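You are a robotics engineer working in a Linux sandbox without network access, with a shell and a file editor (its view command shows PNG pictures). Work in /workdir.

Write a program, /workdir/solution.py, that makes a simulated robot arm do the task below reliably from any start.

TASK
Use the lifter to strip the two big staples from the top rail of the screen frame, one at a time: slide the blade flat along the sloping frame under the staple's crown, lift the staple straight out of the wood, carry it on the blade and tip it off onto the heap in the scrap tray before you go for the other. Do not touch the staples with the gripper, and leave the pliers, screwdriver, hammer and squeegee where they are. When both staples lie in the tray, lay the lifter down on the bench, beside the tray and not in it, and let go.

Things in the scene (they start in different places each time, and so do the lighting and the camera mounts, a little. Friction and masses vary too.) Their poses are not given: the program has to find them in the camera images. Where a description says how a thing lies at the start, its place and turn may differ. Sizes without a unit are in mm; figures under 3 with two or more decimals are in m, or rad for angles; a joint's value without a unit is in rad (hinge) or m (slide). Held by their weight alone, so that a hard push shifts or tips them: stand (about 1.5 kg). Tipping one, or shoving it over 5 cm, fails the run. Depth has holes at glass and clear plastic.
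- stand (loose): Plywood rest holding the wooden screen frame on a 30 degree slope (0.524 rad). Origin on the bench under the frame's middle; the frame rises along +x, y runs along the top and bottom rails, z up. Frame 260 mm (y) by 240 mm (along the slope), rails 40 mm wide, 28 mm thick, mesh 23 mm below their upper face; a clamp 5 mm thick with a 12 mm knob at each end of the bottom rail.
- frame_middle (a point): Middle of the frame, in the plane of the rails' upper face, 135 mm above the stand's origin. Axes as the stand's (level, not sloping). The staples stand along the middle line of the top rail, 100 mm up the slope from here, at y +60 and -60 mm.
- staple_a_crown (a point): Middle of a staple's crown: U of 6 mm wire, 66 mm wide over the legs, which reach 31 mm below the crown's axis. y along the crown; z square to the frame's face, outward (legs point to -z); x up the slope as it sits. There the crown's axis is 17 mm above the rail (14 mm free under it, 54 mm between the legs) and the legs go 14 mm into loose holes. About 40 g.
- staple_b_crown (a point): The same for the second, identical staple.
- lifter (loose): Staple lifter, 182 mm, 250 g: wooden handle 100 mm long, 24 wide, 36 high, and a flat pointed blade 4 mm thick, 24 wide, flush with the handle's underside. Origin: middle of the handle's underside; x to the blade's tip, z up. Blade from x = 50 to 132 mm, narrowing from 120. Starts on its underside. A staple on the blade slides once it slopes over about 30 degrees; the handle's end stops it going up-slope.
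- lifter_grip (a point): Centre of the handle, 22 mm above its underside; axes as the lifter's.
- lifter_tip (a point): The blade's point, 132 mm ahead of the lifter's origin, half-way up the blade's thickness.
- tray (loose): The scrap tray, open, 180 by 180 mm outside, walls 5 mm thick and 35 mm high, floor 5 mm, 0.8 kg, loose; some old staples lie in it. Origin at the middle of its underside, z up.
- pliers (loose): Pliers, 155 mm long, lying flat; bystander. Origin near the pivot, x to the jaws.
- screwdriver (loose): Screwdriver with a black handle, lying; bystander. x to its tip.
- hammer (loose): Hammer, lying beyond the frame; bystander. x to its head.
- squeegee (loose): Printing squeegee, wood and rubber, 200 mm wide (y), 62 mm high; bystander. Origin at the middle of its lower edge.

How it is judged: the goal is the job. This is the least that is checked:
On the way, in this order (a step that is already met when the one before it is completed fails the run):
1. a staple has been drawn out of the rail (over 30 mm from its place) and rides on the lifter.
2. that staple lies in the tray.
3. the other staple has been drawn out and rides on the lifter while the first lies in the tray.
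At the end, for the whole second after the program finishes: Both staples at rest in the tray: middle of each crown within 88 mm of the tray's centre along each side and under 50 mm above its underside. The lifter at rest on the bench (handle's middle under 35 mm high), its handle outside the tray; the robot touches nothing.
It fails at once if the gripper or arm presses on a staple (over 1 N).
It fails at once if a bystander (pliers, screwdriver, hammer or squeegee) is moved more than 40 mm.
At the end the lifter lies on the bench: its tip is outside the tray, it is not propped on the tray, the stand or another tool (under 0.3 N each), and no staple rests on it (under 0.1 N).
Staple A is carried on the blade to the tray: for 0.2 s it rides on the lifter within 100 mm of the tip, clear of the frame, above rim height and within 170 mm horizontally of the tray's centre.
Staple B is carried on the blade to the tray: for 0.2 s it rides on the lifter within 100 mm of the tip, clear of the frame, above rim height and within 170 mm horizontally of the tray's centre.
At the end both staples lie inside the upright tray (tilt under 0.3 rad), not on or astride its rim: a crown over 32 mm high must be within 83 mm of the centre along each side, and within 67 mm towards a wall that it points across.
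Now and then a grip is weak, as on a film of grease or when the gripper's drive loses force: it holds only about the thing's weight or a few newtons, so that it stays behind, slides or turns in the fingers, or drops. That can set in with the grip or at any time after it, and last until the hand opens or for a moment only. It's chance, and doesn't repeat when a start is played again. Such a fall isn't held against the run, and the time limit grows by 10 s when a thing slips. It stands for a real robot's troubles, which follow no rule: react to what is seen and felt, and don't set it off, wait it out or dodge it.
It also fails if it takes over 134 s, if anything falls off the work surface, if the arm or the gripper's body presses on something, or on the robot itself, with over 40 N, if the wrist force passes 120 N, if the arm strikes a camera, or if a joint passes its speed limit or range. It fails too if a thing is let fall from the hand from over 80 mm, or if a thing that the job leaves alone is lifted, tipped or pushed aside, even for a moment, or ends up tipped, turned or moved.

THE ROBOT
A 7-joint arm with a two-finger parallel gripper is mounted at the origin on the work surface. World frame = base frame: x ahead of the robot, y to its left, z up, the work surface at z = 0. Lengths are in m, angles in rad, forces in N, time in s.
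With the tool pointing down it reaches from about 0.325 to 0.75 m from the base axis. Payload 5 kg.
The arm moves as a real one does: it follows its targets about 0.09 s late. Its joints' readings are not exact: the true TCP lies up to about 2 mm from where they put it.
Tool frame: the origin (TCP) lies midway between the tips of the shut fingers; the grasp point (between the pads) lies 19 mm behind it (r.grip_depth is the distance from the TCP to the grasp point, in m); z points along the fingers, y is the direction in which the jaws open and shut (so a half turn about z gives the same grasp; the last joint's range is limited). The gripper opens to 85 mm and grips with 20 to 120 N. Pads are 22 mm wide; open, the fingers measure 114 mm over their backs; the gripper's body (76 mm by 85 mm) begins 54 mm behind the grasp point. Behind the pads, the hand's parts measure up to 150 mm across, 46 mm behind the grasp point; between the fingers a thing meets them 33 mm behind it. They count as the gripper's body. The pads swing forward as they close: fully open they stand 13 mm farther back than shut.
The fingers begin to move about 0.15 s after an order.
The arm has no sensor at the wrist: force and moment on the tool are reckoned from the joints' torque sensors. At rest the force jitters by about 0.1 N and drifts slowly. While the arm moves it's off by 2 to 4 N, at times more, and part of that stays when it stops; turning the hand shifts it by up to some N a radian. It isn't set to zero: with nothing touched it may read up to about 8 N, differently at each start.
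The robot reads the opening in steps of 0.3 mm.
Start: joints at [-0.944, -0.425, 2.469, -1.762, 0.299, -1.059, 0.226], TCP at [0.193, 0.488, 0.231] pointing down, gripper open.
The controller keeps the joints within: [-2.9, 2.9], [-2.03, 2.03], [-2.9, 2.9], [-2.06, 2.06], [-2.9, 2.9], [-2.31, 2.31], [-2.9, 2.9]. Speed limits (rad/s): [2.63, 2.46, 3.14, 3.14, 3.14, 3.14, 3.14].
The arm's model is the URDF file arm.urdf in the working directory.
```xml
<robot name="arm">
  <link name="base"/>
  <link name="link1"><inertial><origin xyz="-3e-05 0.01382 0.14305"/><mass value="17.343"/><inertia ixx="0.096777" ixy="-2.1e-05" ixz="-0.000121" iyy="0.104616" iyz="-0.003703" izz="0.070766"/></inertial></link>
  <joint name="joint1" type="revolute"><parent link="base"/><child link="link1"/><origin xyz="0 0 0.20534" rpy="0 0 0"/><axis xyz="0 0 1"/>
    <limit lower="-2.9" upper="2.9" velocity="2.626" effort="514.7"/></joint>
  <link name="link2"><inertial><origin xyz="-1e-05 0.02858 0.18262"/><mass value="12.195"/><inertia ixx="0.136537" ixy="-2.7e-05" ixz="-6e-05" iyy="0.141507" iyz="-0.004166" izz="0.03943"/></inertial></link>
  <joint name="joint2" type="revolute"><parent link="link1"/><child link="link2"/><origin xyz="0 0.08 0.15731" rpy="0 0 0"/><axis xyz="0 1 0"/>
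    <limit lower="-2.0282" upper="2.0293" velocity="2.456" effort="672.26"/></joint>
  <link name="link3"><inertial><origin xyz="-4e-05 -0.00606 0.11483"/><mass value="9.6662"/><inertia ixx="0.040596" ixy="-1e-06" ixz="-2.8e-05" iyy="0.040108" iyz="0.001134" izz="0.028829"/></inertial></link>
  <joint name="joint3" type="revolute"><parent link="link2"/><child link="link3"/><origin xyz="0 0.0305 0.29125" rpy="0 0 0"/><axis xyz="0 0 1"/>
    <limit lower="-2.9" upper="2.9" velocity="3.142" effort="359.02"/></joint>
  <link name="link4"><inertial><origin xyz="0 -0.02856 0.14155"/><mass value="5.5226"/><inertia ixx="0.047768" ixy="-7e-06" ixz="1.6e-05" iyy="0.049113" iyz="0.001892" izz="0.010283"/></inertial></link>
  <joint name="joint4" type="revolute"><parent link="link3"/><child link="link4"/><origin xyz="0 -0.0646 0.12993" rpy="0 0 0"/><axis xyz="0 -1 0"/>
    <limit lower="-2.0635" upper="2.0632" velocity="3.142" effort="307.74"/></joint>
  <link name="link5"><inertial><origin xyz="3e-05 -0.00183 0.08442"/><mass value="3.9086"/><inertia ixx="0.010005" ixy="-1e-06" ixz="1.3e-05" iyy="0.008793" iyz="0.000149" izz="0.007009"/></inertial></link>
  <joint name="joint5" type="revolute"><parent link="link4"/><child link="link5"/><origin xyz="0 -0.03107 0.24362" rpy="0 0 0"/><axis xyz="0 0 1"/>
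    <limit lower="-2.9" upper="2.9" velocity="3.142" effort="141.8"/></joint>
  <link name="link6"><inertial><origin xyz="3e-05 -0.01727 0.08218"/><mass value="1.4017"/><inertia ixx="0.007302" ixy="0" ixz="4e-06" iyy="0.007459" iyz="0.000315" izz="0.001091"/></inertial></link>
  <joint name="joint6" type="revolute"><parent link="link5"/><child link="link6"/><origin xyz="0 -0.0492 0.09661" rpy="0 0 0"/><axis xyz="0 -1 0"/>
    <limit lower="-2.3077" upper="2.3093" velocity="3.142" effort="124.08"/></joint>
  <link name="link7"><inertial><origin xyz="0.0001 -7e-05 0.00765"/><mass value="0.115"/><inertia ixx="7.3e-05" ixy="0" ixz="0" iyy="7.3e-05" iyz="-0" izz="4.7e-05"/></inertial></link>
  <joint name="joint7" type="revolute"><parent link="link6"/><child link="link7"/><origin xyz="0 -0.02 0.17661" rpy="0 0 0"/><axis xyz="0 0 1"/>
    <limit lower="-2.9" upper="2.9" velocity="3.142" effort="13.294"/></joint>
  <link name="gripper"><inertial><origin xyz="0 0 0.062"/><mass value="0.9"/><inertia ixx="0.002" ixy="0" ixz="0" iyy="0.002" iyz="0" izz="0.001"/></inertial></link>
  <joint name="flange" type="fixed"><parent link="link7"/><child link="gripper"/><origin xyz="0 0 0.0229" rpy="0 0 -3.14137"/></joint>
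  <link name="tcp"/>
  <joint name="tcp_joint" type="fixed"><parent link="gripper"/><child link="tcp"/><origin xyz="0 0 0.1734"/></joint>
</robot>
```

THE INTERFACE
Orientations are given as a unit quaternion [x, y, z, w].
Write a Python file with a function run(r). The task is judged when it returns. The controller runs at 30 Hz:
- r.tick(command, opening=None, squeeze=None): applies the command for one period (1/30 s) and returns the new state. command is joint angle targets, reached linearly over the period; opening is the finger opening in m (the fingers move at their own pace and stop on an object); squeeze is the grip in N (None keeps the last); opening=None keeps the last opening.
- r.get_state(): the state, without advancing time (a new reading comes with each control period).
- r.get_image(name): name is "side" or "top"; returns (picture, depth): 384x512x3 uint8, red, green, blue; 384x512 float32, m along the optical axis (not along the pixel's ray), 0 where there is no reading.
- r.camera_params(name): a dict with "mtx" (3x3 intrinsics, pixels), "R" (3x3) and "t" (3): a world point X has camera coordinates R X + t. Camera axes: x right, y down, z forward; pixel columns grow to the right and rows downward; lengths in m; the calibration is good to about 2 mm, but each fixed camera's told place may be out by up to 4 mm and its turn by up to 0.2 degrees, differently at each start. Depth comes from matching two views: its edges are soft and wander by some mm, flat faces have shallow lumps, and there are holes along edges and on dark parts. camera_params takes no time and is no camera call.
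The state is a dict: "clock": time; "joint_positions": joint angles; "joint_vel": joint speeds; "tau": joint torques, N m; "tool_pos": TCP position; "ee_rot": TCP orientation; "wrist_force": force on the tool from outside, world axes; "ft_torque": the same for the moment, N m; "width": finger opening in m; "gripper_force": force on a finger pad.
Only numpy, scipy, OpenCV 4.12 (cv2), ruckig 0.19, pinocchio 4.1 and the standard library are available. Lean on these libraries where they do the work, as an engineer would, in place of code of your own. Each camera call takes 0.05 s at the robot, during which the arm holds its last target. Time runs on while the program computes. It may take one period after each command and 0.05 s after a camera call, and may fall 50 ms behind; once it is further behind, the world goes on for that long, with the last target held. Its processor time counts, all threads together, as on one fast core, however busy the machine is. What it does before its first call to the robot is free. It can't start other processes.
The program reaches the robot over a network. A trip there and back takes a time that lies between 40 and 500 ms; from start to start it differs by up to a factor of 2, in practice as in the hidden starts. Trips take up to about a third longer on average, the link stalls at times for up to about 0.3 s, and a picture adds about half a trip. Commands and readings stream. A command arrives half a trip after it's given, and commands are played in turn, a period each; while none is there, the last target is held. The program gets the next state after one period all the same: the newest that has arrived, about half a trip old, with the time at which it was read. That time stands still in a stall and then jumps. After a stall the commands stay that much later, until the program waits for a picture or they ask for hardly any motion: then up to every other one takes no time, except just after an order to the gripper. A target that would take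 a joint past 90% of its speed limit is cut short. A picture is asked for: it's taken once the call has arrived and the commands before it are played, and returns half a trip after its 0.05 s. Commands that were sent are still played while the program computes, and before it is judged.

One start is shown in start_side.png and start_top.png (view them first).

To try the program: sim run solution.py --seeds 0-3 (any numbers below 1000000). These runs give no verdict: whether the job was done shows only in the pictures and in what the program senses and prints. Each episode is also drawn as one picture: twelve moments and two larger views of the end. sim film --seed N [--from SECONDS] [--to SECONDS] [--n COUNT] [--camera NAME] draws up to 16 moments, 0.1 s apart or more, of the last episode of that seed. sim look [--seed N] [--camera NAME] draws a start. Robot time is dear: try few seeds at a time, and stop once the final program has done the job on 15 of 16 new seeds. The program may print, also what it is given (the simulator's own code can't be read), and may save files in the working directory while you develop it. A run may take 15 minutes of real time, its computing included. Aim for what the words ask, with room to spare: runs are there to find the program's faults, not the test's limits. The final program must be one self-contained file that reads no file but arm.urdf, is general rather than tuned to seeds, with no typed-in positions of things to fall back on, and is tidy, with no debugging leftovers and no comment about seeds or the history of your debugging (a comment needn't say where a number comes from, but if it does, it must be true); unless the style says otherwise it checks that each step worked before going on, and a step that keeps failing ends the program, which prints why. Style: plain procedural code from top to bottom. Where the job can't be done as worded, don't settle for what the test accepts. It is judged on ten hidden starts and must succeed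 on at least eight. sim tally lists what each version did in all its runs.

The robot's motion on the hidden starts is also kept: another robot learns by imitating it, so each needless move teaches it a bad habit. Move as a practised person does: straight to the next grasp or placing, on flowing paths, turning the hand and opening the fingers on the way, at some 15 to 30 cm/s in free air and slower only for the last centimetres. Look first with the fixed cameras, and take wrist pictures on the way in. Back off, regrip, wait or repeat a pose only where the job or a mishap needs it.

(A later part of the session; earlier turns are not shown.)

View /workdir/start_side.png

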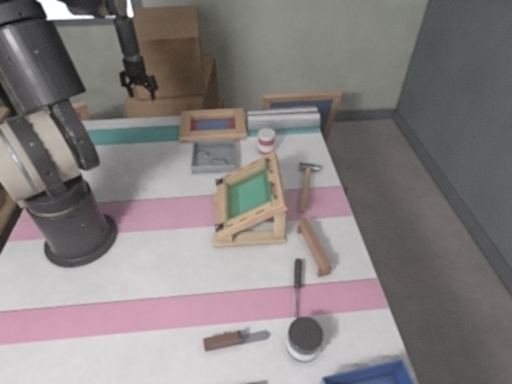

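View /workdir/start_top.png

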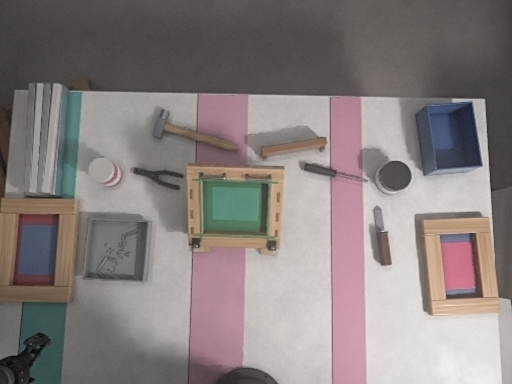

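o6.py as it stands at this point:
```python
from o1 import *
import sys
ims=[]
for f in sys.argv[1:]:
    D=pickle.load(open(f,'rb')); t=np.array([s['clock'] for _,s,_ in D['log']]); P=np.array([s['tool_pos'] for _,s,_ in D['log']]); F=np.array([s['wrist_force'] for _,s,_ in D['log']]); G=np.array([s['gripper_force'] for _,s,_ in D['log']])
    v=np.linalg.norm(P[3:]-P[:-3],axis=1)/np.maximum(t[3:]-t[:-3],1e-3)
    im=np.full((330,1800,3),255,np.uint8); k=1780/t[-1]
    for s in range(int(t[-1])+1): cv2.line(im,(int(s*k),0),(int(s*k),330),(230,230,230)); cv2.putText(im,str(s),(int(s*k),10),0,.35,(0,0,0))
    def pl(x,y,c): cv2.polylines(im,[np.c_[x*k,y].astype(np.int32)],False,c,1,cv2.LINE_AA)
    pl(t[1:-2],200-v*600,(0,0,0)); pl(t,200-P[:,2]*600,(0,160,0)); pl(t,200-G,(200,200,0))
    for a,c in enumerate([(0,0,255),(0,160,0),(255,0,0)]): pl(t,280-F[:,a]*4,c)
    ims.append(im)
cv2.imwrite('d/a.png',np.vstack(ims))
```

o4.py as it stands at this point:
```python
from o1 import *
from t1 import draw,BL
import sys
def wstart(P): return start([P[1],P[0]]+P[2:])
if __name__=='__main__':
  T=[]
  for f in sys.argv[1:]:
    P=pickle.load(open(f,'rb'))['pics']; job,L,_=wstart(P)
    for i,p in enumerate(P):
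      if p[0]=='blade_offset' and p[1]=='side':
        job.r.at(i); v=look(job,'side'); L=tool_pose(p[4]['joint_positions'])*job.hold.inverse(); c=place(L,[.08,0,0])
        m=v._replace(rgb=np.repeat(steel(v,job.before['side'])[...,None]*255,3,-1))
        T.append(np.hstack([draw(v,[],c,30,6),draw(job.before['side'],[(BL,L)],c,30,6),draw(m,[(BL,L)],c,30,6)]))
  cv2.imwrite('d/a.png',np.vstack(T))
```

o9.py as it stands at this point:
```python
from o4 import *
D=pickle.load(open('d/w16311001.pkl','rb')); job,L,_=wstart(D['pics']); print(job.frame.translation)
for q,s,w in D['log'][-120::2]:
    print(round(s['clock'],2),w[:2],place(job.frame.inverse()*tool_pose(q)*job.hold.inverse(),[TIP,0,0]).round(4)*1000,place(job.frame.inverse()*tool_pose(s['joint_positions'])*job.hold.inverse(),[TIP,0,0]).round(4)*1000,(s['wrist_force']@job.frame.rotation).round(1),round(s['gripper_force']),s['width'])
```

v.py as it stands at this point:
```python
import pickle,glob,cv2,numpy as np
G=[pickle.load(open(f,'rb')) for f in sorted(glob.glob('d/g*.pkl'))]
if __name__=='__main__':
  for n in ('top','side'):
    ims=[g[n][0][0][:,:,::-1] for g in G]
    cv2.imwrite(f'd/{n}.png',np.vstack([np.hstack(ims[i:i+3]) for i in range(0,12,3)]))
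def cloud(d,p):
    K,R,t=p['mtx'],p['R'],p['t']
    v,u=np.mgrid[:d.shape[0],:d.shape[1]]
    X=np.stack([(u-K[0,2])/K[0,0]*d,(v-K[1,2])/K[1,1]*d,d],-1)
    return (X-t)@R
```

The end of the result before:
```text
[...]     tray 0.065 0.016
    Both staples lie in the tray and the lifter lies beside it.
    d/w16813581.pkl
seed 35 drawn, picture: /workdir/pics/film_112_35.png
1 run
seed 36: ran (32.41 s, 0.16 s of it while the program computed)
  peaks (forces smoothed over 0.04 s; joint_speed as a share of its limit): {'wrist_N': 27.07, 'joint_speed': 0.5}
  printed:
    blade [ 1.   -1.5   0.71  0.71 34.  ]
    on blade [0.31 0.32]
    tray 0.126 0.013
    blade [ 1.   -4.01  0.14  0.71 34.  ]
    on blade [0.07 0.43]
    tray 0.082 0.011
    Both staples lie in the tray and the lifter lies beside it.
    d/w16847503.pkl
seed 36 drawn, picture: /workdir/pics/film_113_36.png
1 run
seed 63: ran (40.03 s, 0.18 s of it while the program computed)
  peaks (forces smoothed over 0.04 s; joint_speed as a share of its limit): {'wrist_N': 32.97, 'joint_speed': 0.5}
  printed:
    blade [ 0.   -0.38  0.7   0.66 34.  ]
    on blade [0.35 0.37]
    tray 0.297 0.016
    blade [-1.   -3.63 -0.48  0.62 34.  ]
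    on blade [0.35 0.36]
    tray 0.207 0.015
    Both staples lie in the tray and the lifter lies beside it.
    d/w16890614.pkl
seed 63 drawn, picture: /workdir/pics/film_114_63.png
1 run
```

```bash
cd /workdir; python3 o6.py d/w16657269.pkl d/w16690593.pkl d/w16773056.pkl d/w16847503.pkl d/w16890614.pkl; cat > o9.py <<'E'
from o4 import *
import itertools
for f in sys.argv[1:]:
  D=pickle.load(open(f,'rb'))
  for k,g in itertools.groupby(D['log'],key=lambda l:tuple(x for x in l[2] if x not in('play','move','<genexpr>','work_fingers','swing_to','run','work','<module>'))[:2]):
    g=list(g); print(round(g[0][1]['clock'],1),k,g[-1][1]['tool_pos'],'w',round(g[-1][1]['width'],4),'gf',round(g[-1][1]['gripper_force']),'F',round(max(np.linalg.norm(s['wrist_force']) for _,s,_ in g)))
  print()
E
python3 o9.py d/w16657269.pkl d/w16773056.pkl d/w16690593.pkl
```

View /workdir/d/a.png

View /workdir/pics/film_111_34.png

```text
1.4 ('grasp', 'fetch_lifter') [ 0.494 -0.314  0.031] w 0.055 gf 0 F 6
6.0 ('close_hand', 'grasp') [ 0.494 -0.314  0.008] w 0.0223 gf 97 F 33
7.3 ('draw_staple',) [ 0.588 -0.101  0.145] w 0.034 gf 0 F 27
11.8 ('back_out', 'draw_staple') [ 0.611 -0.106  0.158] w 0.0 gf 0 F 4
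12.2 ('open_hand', 'fetch_lifter') [ 0.609 -0.105  0.16 ] w 0.0444 gf 0 F 5
13.1 ('step_aside', 'look_for_lifter') [0.176 0.397 0.283] w 0.055 gf 0 F 5
18.1 ('grasp', 'shift_lifter') [ 0.552 -0.096  0.143] w 0.055 gf 0 F 5
22.1 ('close_hand', 'grasp') [ 0.56  -0.096  0.117] w 0.0237 gf 18 F 21
24.3 ('open_hand', 'grasp') [ 0.56  -0.097  0.117] w 0.0444 gf 0 F 4
25.0 ('close_hand', 'grasp') [ 0.56  -0.097  0.117] w 0.022 gf 97 F 23
26.3 ('shift_lifter', 'fetch_lifter') [ 0.545 -0.304  0.042] w 0.022 gf 98 F 22
29.5 ('open_hand', 'let_go') [ 0.545 -0.305  0.029] w 0.0452 gf 0 F 6
30.3 ('open_hand', 'fetch_lifter') [ 0.545 -0.305  0.029] w 0.0502 gf 0 F 3
30.3 ('step_aside', 'look_for_lifter') [0.176 0.381 0.269] w 0.055 gf 0 F 6
36.2 ('grasp', 'fetch_lifter') [ 0.55  -0.303  0.028] w 0.055 gf 0 F 7
40.8 ('close_hand', 'grasp') [ 0.549 -0.304  0.007] w 0.0237 gf 25 F 17
43.0 ('open_hand', 'grasp') [ 0.549 -0.304  0.007] w 0.043 gf 0 F 6
43.7 ('close_hand', 'grasp') [ 0.549 -0.304  0.007] w 0.0226 gf 99 F 43
44.5 ('draw_staple',) [ 0.609 -0.107  0.195] w 0.0223 gf 98 F 19
50.8 ('tip_off',) [0.438 0.354 0.143] w 0.0223 gf 98 F 8
54.8 ('draw_staple',) [0.636 0.008 0.193] w 0.0223 gf 98 F 9
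61.4 ('tip_off',) [0.438 0.354 0.142] w 0.0223 gf 98 F 8
65.2 ('set_down', 'put_away') [0.354 0.282 0.023] w 0.0223 gf 99 F 9
67.6 ('open_hand', 'let_go') [0.355 0.283 0.011] w 0.0418 gf 0 F 7
68.3 ('put_away',) [0.356 0.283 0.056] w 0.055 gf 0 F 8

0.8 ('grasp', 'fetch_lifter') [ 0.516 -0.393  0.011] w 0.055 gf 0 F 6
5.8 ('close_hand', 'grasp') [ 0.516 -0.393  0.007] w 0.024 gf 9 F 32
7.8 ('open_hand', 'grasp') [ 0.516 -0.393  0.007] w 0.0432 gf 0 F 3
8.3 ('close_hand', 'grasp') [ 0.516 -0.393  0.007] w 0.0226 gf 100 F 46
9.0 ('draw_staple',) [ 0.438 -0.02   0.139] w 0.0589 gf 0 F 21
11.6 ('set_down_slipped', 'regrip') [ 0.455 -0.028  0.204] w 0.0 gf 0 F 7
12.8 ('open_hand', 'let_go') [ 0.469 -0.076  0.214] w 0.0432 gf 0 F 5
13.5 ('open_hand', 'fetch_lifter') [ 0.468 -0.077  0.214] w 0.0508 gf 0 F 3
13.5 ('step_aside', 'look_for_lifter') [0.419 0.161 0.297] w 0.055 gf 0 F 5
16.4 ('grasp', 'shift_lifter') [ 0.37  -0.02   0.059] w 0.055 gf 0 F 6
19.1 ('close_hand', 'grasp') [ 0.373 -0.019  0.055] w 0.0229 gf 97 F 17
20.0 ('shift_lifter', 'fetch_lifter') [ 0.306 -0.164  0.035] w 0.0229 gf 98 F 17
23.3 ('open_hand', 'let_go') [ 0.305 -0.163  0.031] w 0.0435 gf 0 F 24
23.8 ('open_hand', 'fetch_lifter') [ 0.305 -0.164  0.031] w 0.0497 gf 0 F 4
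23.9 ('step_aside', 'look_for_lifter') [0.449 0.076 0.281] w 0.055 gf 0 F 6
27.5 ('grasp', 'fetch_lifter') [ 0.306 -0.172  0.013] w 0.055 gf 0 F 6
30.3 ('close_hand', 'grasp') [ 0.307 -0.171  0.008] w 0.0226 gf 96 F 44
31.4 ('draw_staple',) [ 0.398 -0.066  0.202] w 0.0223 gf 101 F 41
33.3 ('set_down_slipped', 'regrip') [ 0.342 -0.2    0.044] w 0.0223 gf 101 F 5
37.4 ('open_hand', 'let_go') [ 0.334 -0.2    0.034] w 0.0441 gf 0 F 5
38.0 ('open_hand', 'fetch_lifter') [ 0.334 -0.2    0.034] w 0.0491 gf 0 F 4
38.0 ('step_aside', 'look_for_lifter') [0.147 0.409 0.281] w 0.055 gf 0 F 5
43.0 ('grasp', 'fetch_lifter') [ 0.334 -0.202  0.017] w 0.055 gf 0 F 6
46.8 ('close_hand', 'grasp') [ 0.335 -0.203  0.008] w 0.0226 gf 96 F 47
47.8 ('draw_staple',) [ 0.509 -0.015  0.204] w 0.0223 gf 98 F 45
53.7 ('tip_off',) [0.37  0.334 0.135] w 0.0223 gf 98 F 6
57.0 ('step_aside', 'tip_off') [0.165 0.432 0.287] w 0.0223 gf 99 F 6
60.3 ('draw_staple',) [0.505 0.104 0.213] w 0.0223 gf 99 F 5
66.8 ('tip_off',) [0.369 0.332 0.133] w 0.0223 gf 98 F 7
69.8 ('step_aside', 'tip_off') [0.14  0.44  0.276] w 0.0223 gf 99 F 7
73.0 ('set_down', 'put_away') [0.286 0.378 0.015] w 0.0223 gf 99 F 5
75.2 ('open_hand', 'let_go') [0.286 0.378 0.011] w 0.0432 gf 0 F 4
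75.7 ('put_away',) [0.286 0.375 0.054] w 0.055 gf 0 F 5

0.8 ('grasp', 'fetch_lifter') [0.525 0.291 0.013] w 0.055 gf 0 F 4
4.5 ('close_hand', 'grasp') [0.525 0.291 0.008] w 0.0226 gf 96 F 33
5.4 ('draw_staple',) [0.544 0.083 0.218] w 0.022 gf 98 F 28
11.1 ('tip_off',) [ 0.332 -0.282  0.135] w 0.022 gf 98 F 4
14.7 ('draw_staple',) [ 0.551 -0.036  0.2  ] w 0.022 gf 99 F 5
20.7 ('tip_off',) [ 0.332 -0.282  0.134] w 0.022 gf 99 F 4
24.0 ('set_down', 'put_away') [ 0.283 -0.218  0.015] w 0.022 gf 100 F 7
26.5 ('open_hand', 'let_go') [ 0.284 -0.219  0.012] w 0.0477 gf 0 F 123
27.1 ('put_away',) [ 0.285 -0.218  0.083] w 0.055 gf 0 F 4
```

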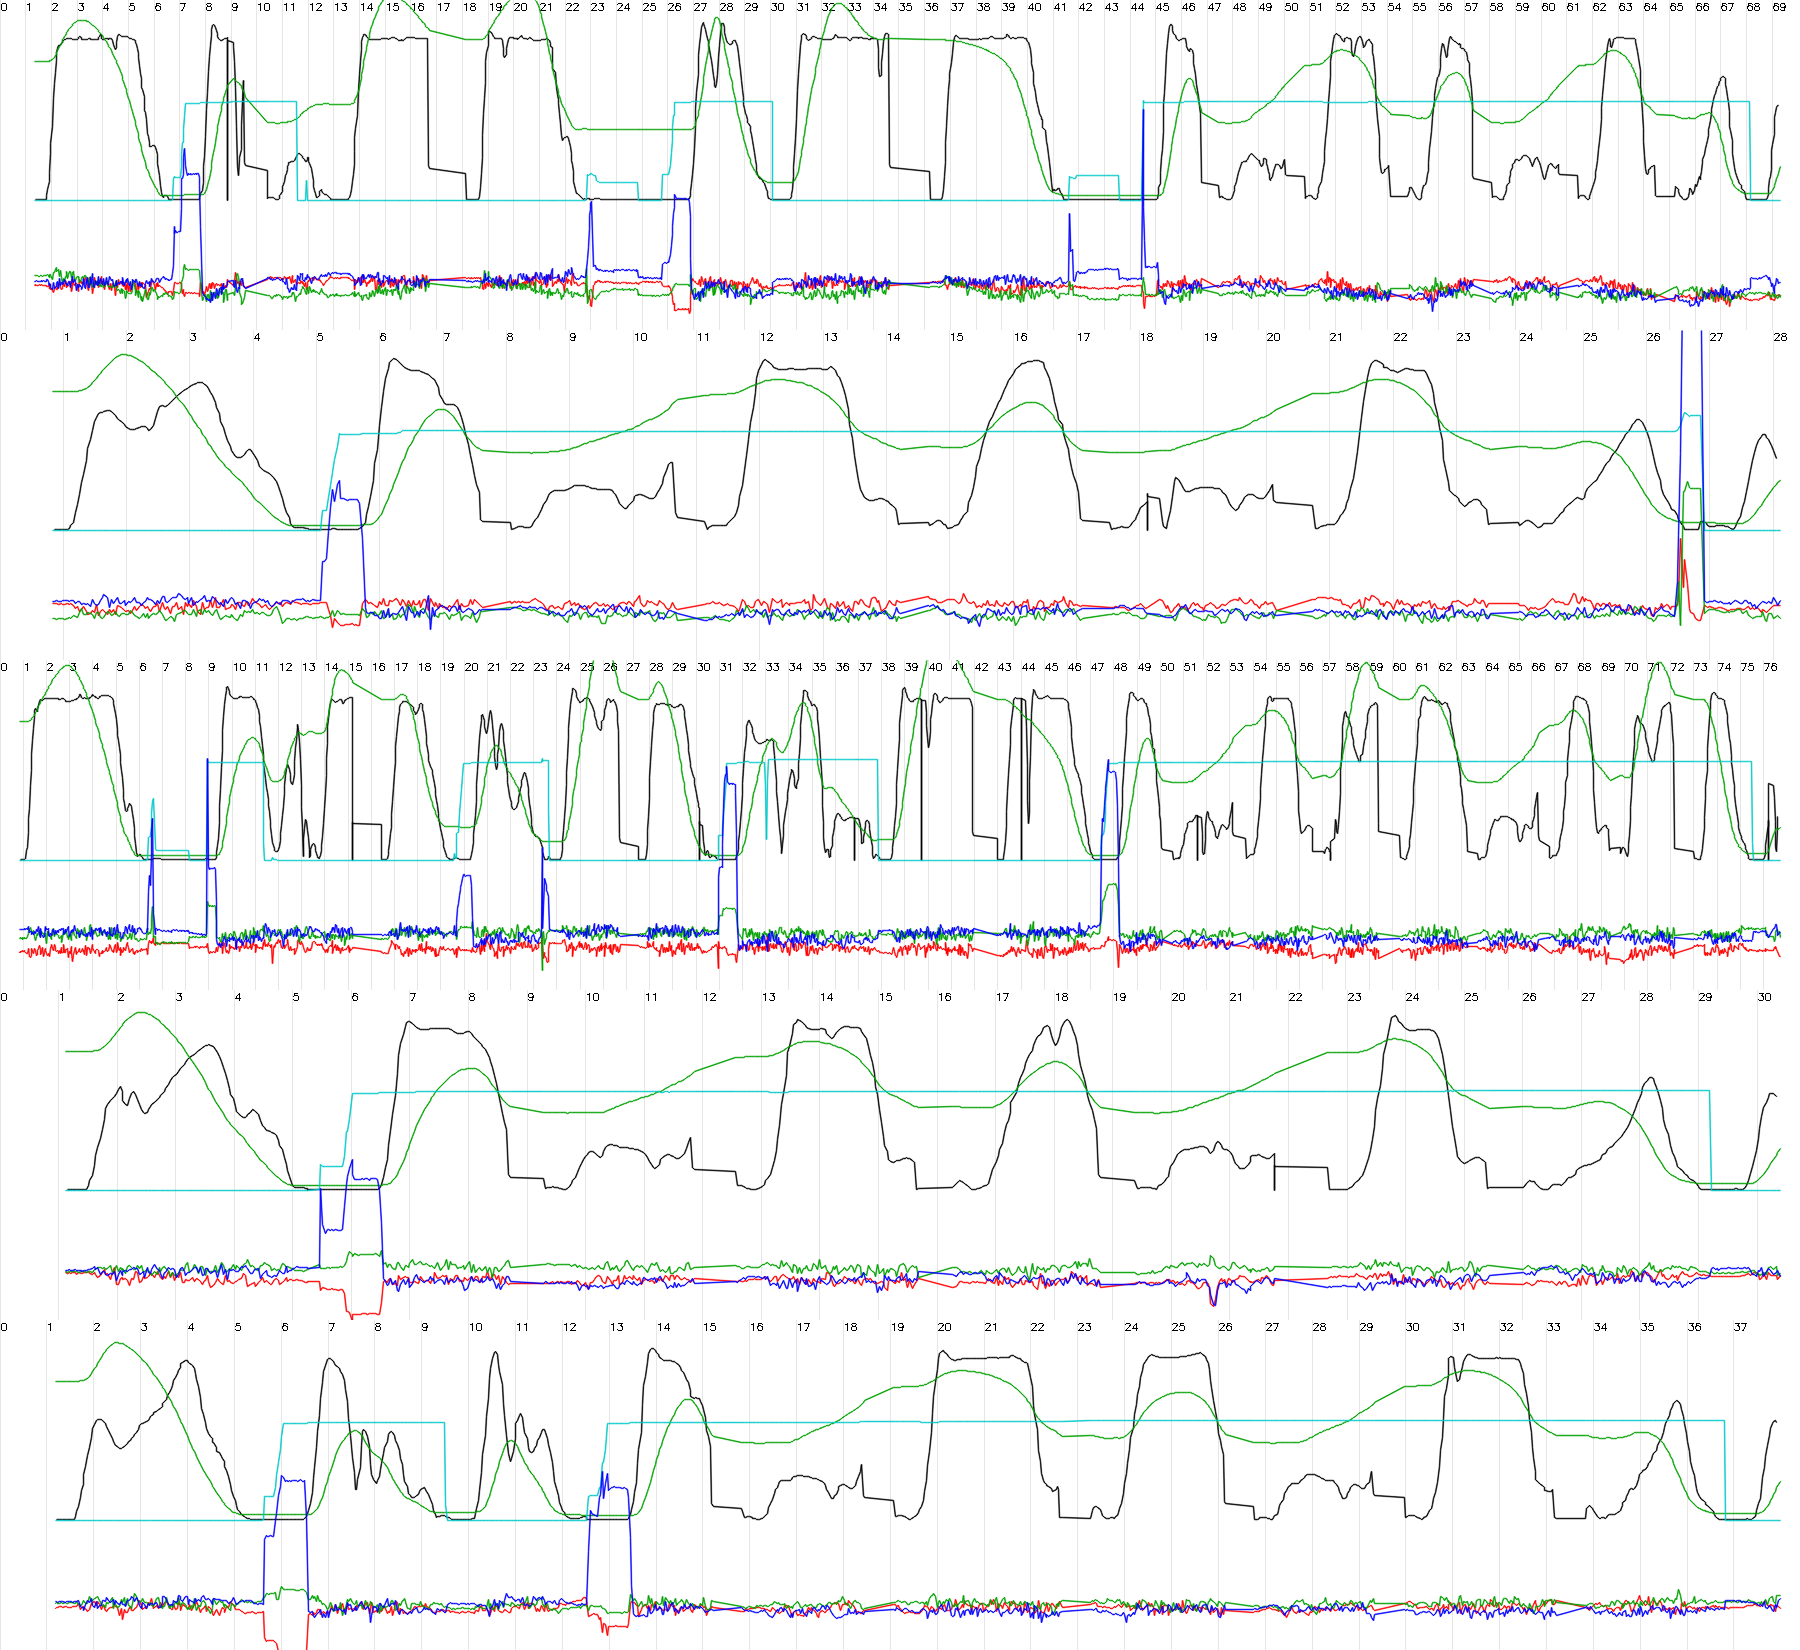

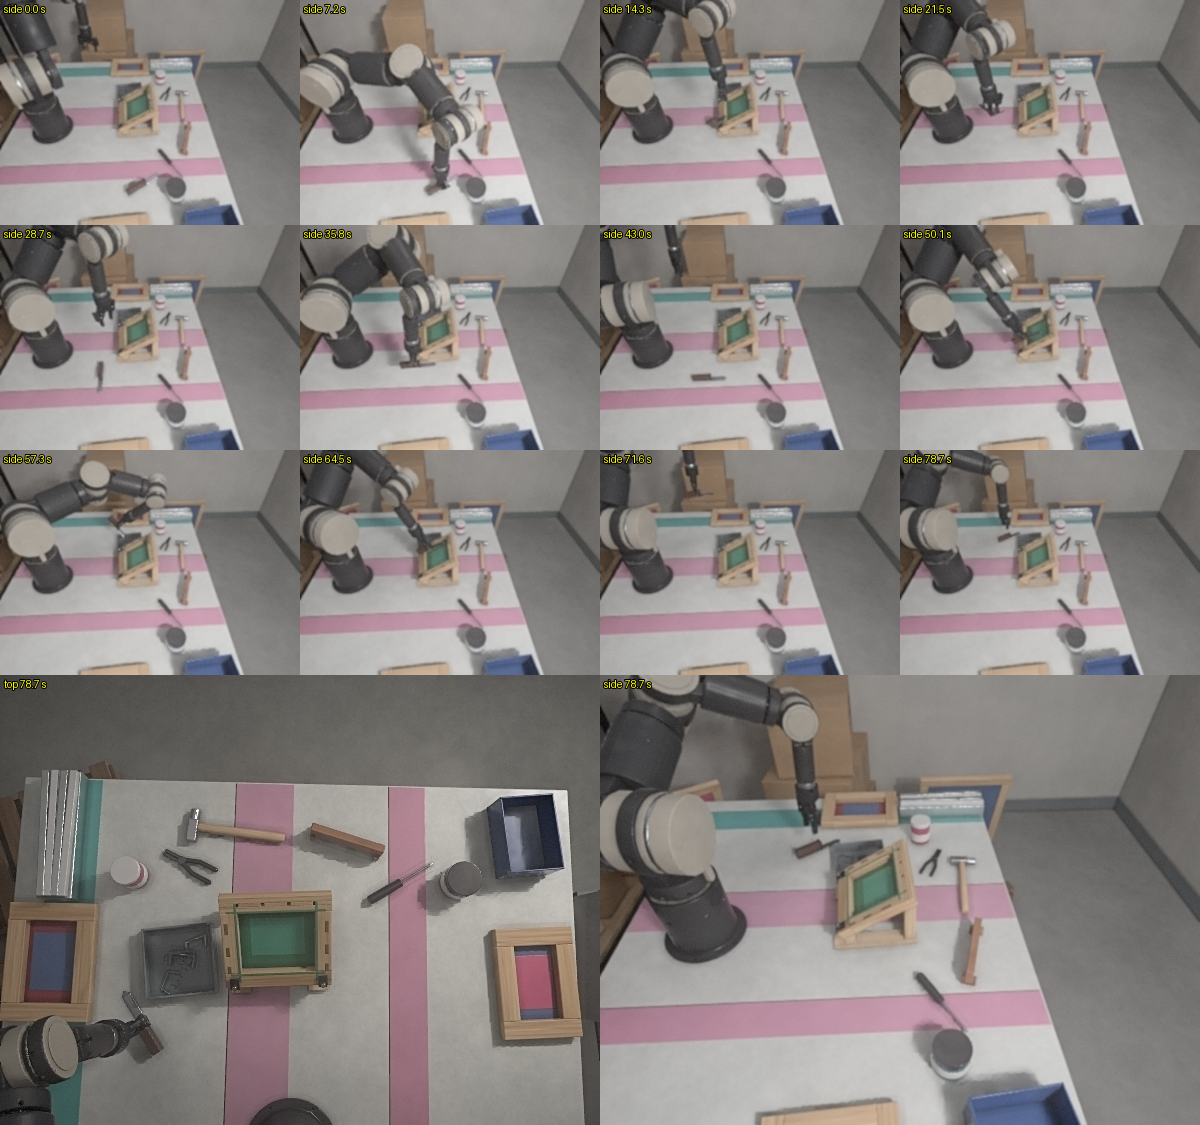

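```bash
cd /workdir; cat > o10.py <<'E'
from o4 import *
import io,contextlib
def vis(job,v):
    t=np.arange(-8,9)*.005; h=sample(v.points[...,2],project(v,place(job.tray,grid(t,t,[.01])))); return round(float(np.mean(h<.045)),2)
for f in sorted(glob.glob('d/r*.pkl')):
    D=pickle.load(open(f,'rb')); P=D['pics']
    with contextlib.redirect_stdout(io.StringIO()): job,L,_=start(P)
    hold=pin.SE3(D['hold'])
    for c,i in enumerate((6,12),1):
        job.r.at(i); top=look(job,'top'); b=io.StringIO()
        with contextlib.redirect_stdout(b): ok=new_wire_in_tray(job,top,job.first_top,tool_pose(P[i][4]['joint_positions'])*hold.inverse(),3e-4)
        job.r.at(8); 
        print(job.tray.translation[:2],ok,np.array(b.getvalue().split()[1:],float),'top',vis(job,top),'top at aim',vis(job,look(job,'top')))
from v import G
o=[]
for g in G:
    with contextlib.redirect_stdout(io.StringIO()): job,L,_=start(gp(g))
    o.append(vis(job,job.before['side']))
print(sorted(o))
E
python3 o10.py 2>&1 | grep -v -i warn
```

```text
[ 0.476 -0.38 ] True [0.262 0.035] top 0.79 top at aim 1.0
[ 0.476 -0.38 ] True [0.345 0.047] top 0.81 top at aim 1.0
[0.4   0.284] True [0.172 0.029] top 0.57 top at aim 0.87
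[0.4   0.284] True [0.214 0.031] top 0.59 top at aim 0.87
[ 0.44  -0.344] True [0.279 0.036] top 0.53 top at aim 0.97
[ 0.44  -0.344] True [0.425 0.056] top 0.58 top at aim 0.97
[ 0.48  -0.292] True [0.221 0.026] top 0.54 top at aim 0.99
[ 0.48  -0.292] True [0.307 0.039] top 0.54 top at aim 0.99
[ 0.4  -0.32] True [0.293 0.024] top 0.66 top at aim 0.97
[ 0.4  -0.32] True [0.337 0.052] top 0.66 top at aim 0.97
[0.48  0.348] True [0.229 0.025] top 0.61 top at aim 0.53
[0.48  0.348] True [0.554 0.028] top 0.62 top at aim 0.53
[0.44 0.36] True [0.181 0.031] top 0.74 top at aim 0.97
[0.44 0.36] True [0.322 0.055] top 0.74 top at aim 0.97
[0.456 0.356] True [0.21  0.023] top 0.71 top at aim 0.16
[0.456 0.356] True [0.271 0.026] top 0.69 top at aim 0.16
[0.372 0.352] True [0.41  0.042] top 0.7 top at aim 0.73
[0.372 0.352] True [0.711 0.092] top 0.7 top at aim 0.73
[ 0.372 -0.36 ] True [0.357 0.057] top 0.76 top at aim 0.98
[ 0.372 -0.36 ] True [0.575 0.072] top 0.77 top at aim 0.98
[0.452 0.32 ] True [0.092 0.022] top 0.72 top at aim 0.99
[0.452 0.32 ] True [0.088 0.023] top 0.7 top at aim 0.99
[ 0.436 -0.384] True [0.316 0.024] top 0.78 top at aim 0.97
[ 0.436 -0.384] True [0.59  0.055] top 0.77 top at aim 0.97
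[0.404 0.36 ] True [0.193 0.021] top 0.76 top at aim 0.24
[0.404 0.36 ] True [0.148 0.019] top 0.74 top at aim 0.24
[0.24, 0.85, 0.86, 0.91, 0.93, 0.94, 0.95, 0.96, 0.96, 0.96, 0.96, 0.96, 0.97, 0.97, 0.97, 0.97, 0.97, 0.98, 0.98, 0.98, 0.98, 0.98, 0.98, 0.98, 0.98, 0.98, 0.98, 0.98, 0.98, 0.99, 0.99, 0.99, 0.99, 0.99, 0.99, 0.99, 0.99, 0.99, 0.99, 0.99, 0.99, 0.99, 0.99, 0.99, 0.99, 0.99, 0.99, 0.99, 0.99, 0.99, 0.99, 0.99, 0.99, 1.0, 1.0, 1.0, 1.0, 1.0, 1.0, 1.0, 1.0, 1.0, 1.0, 1.0]
```

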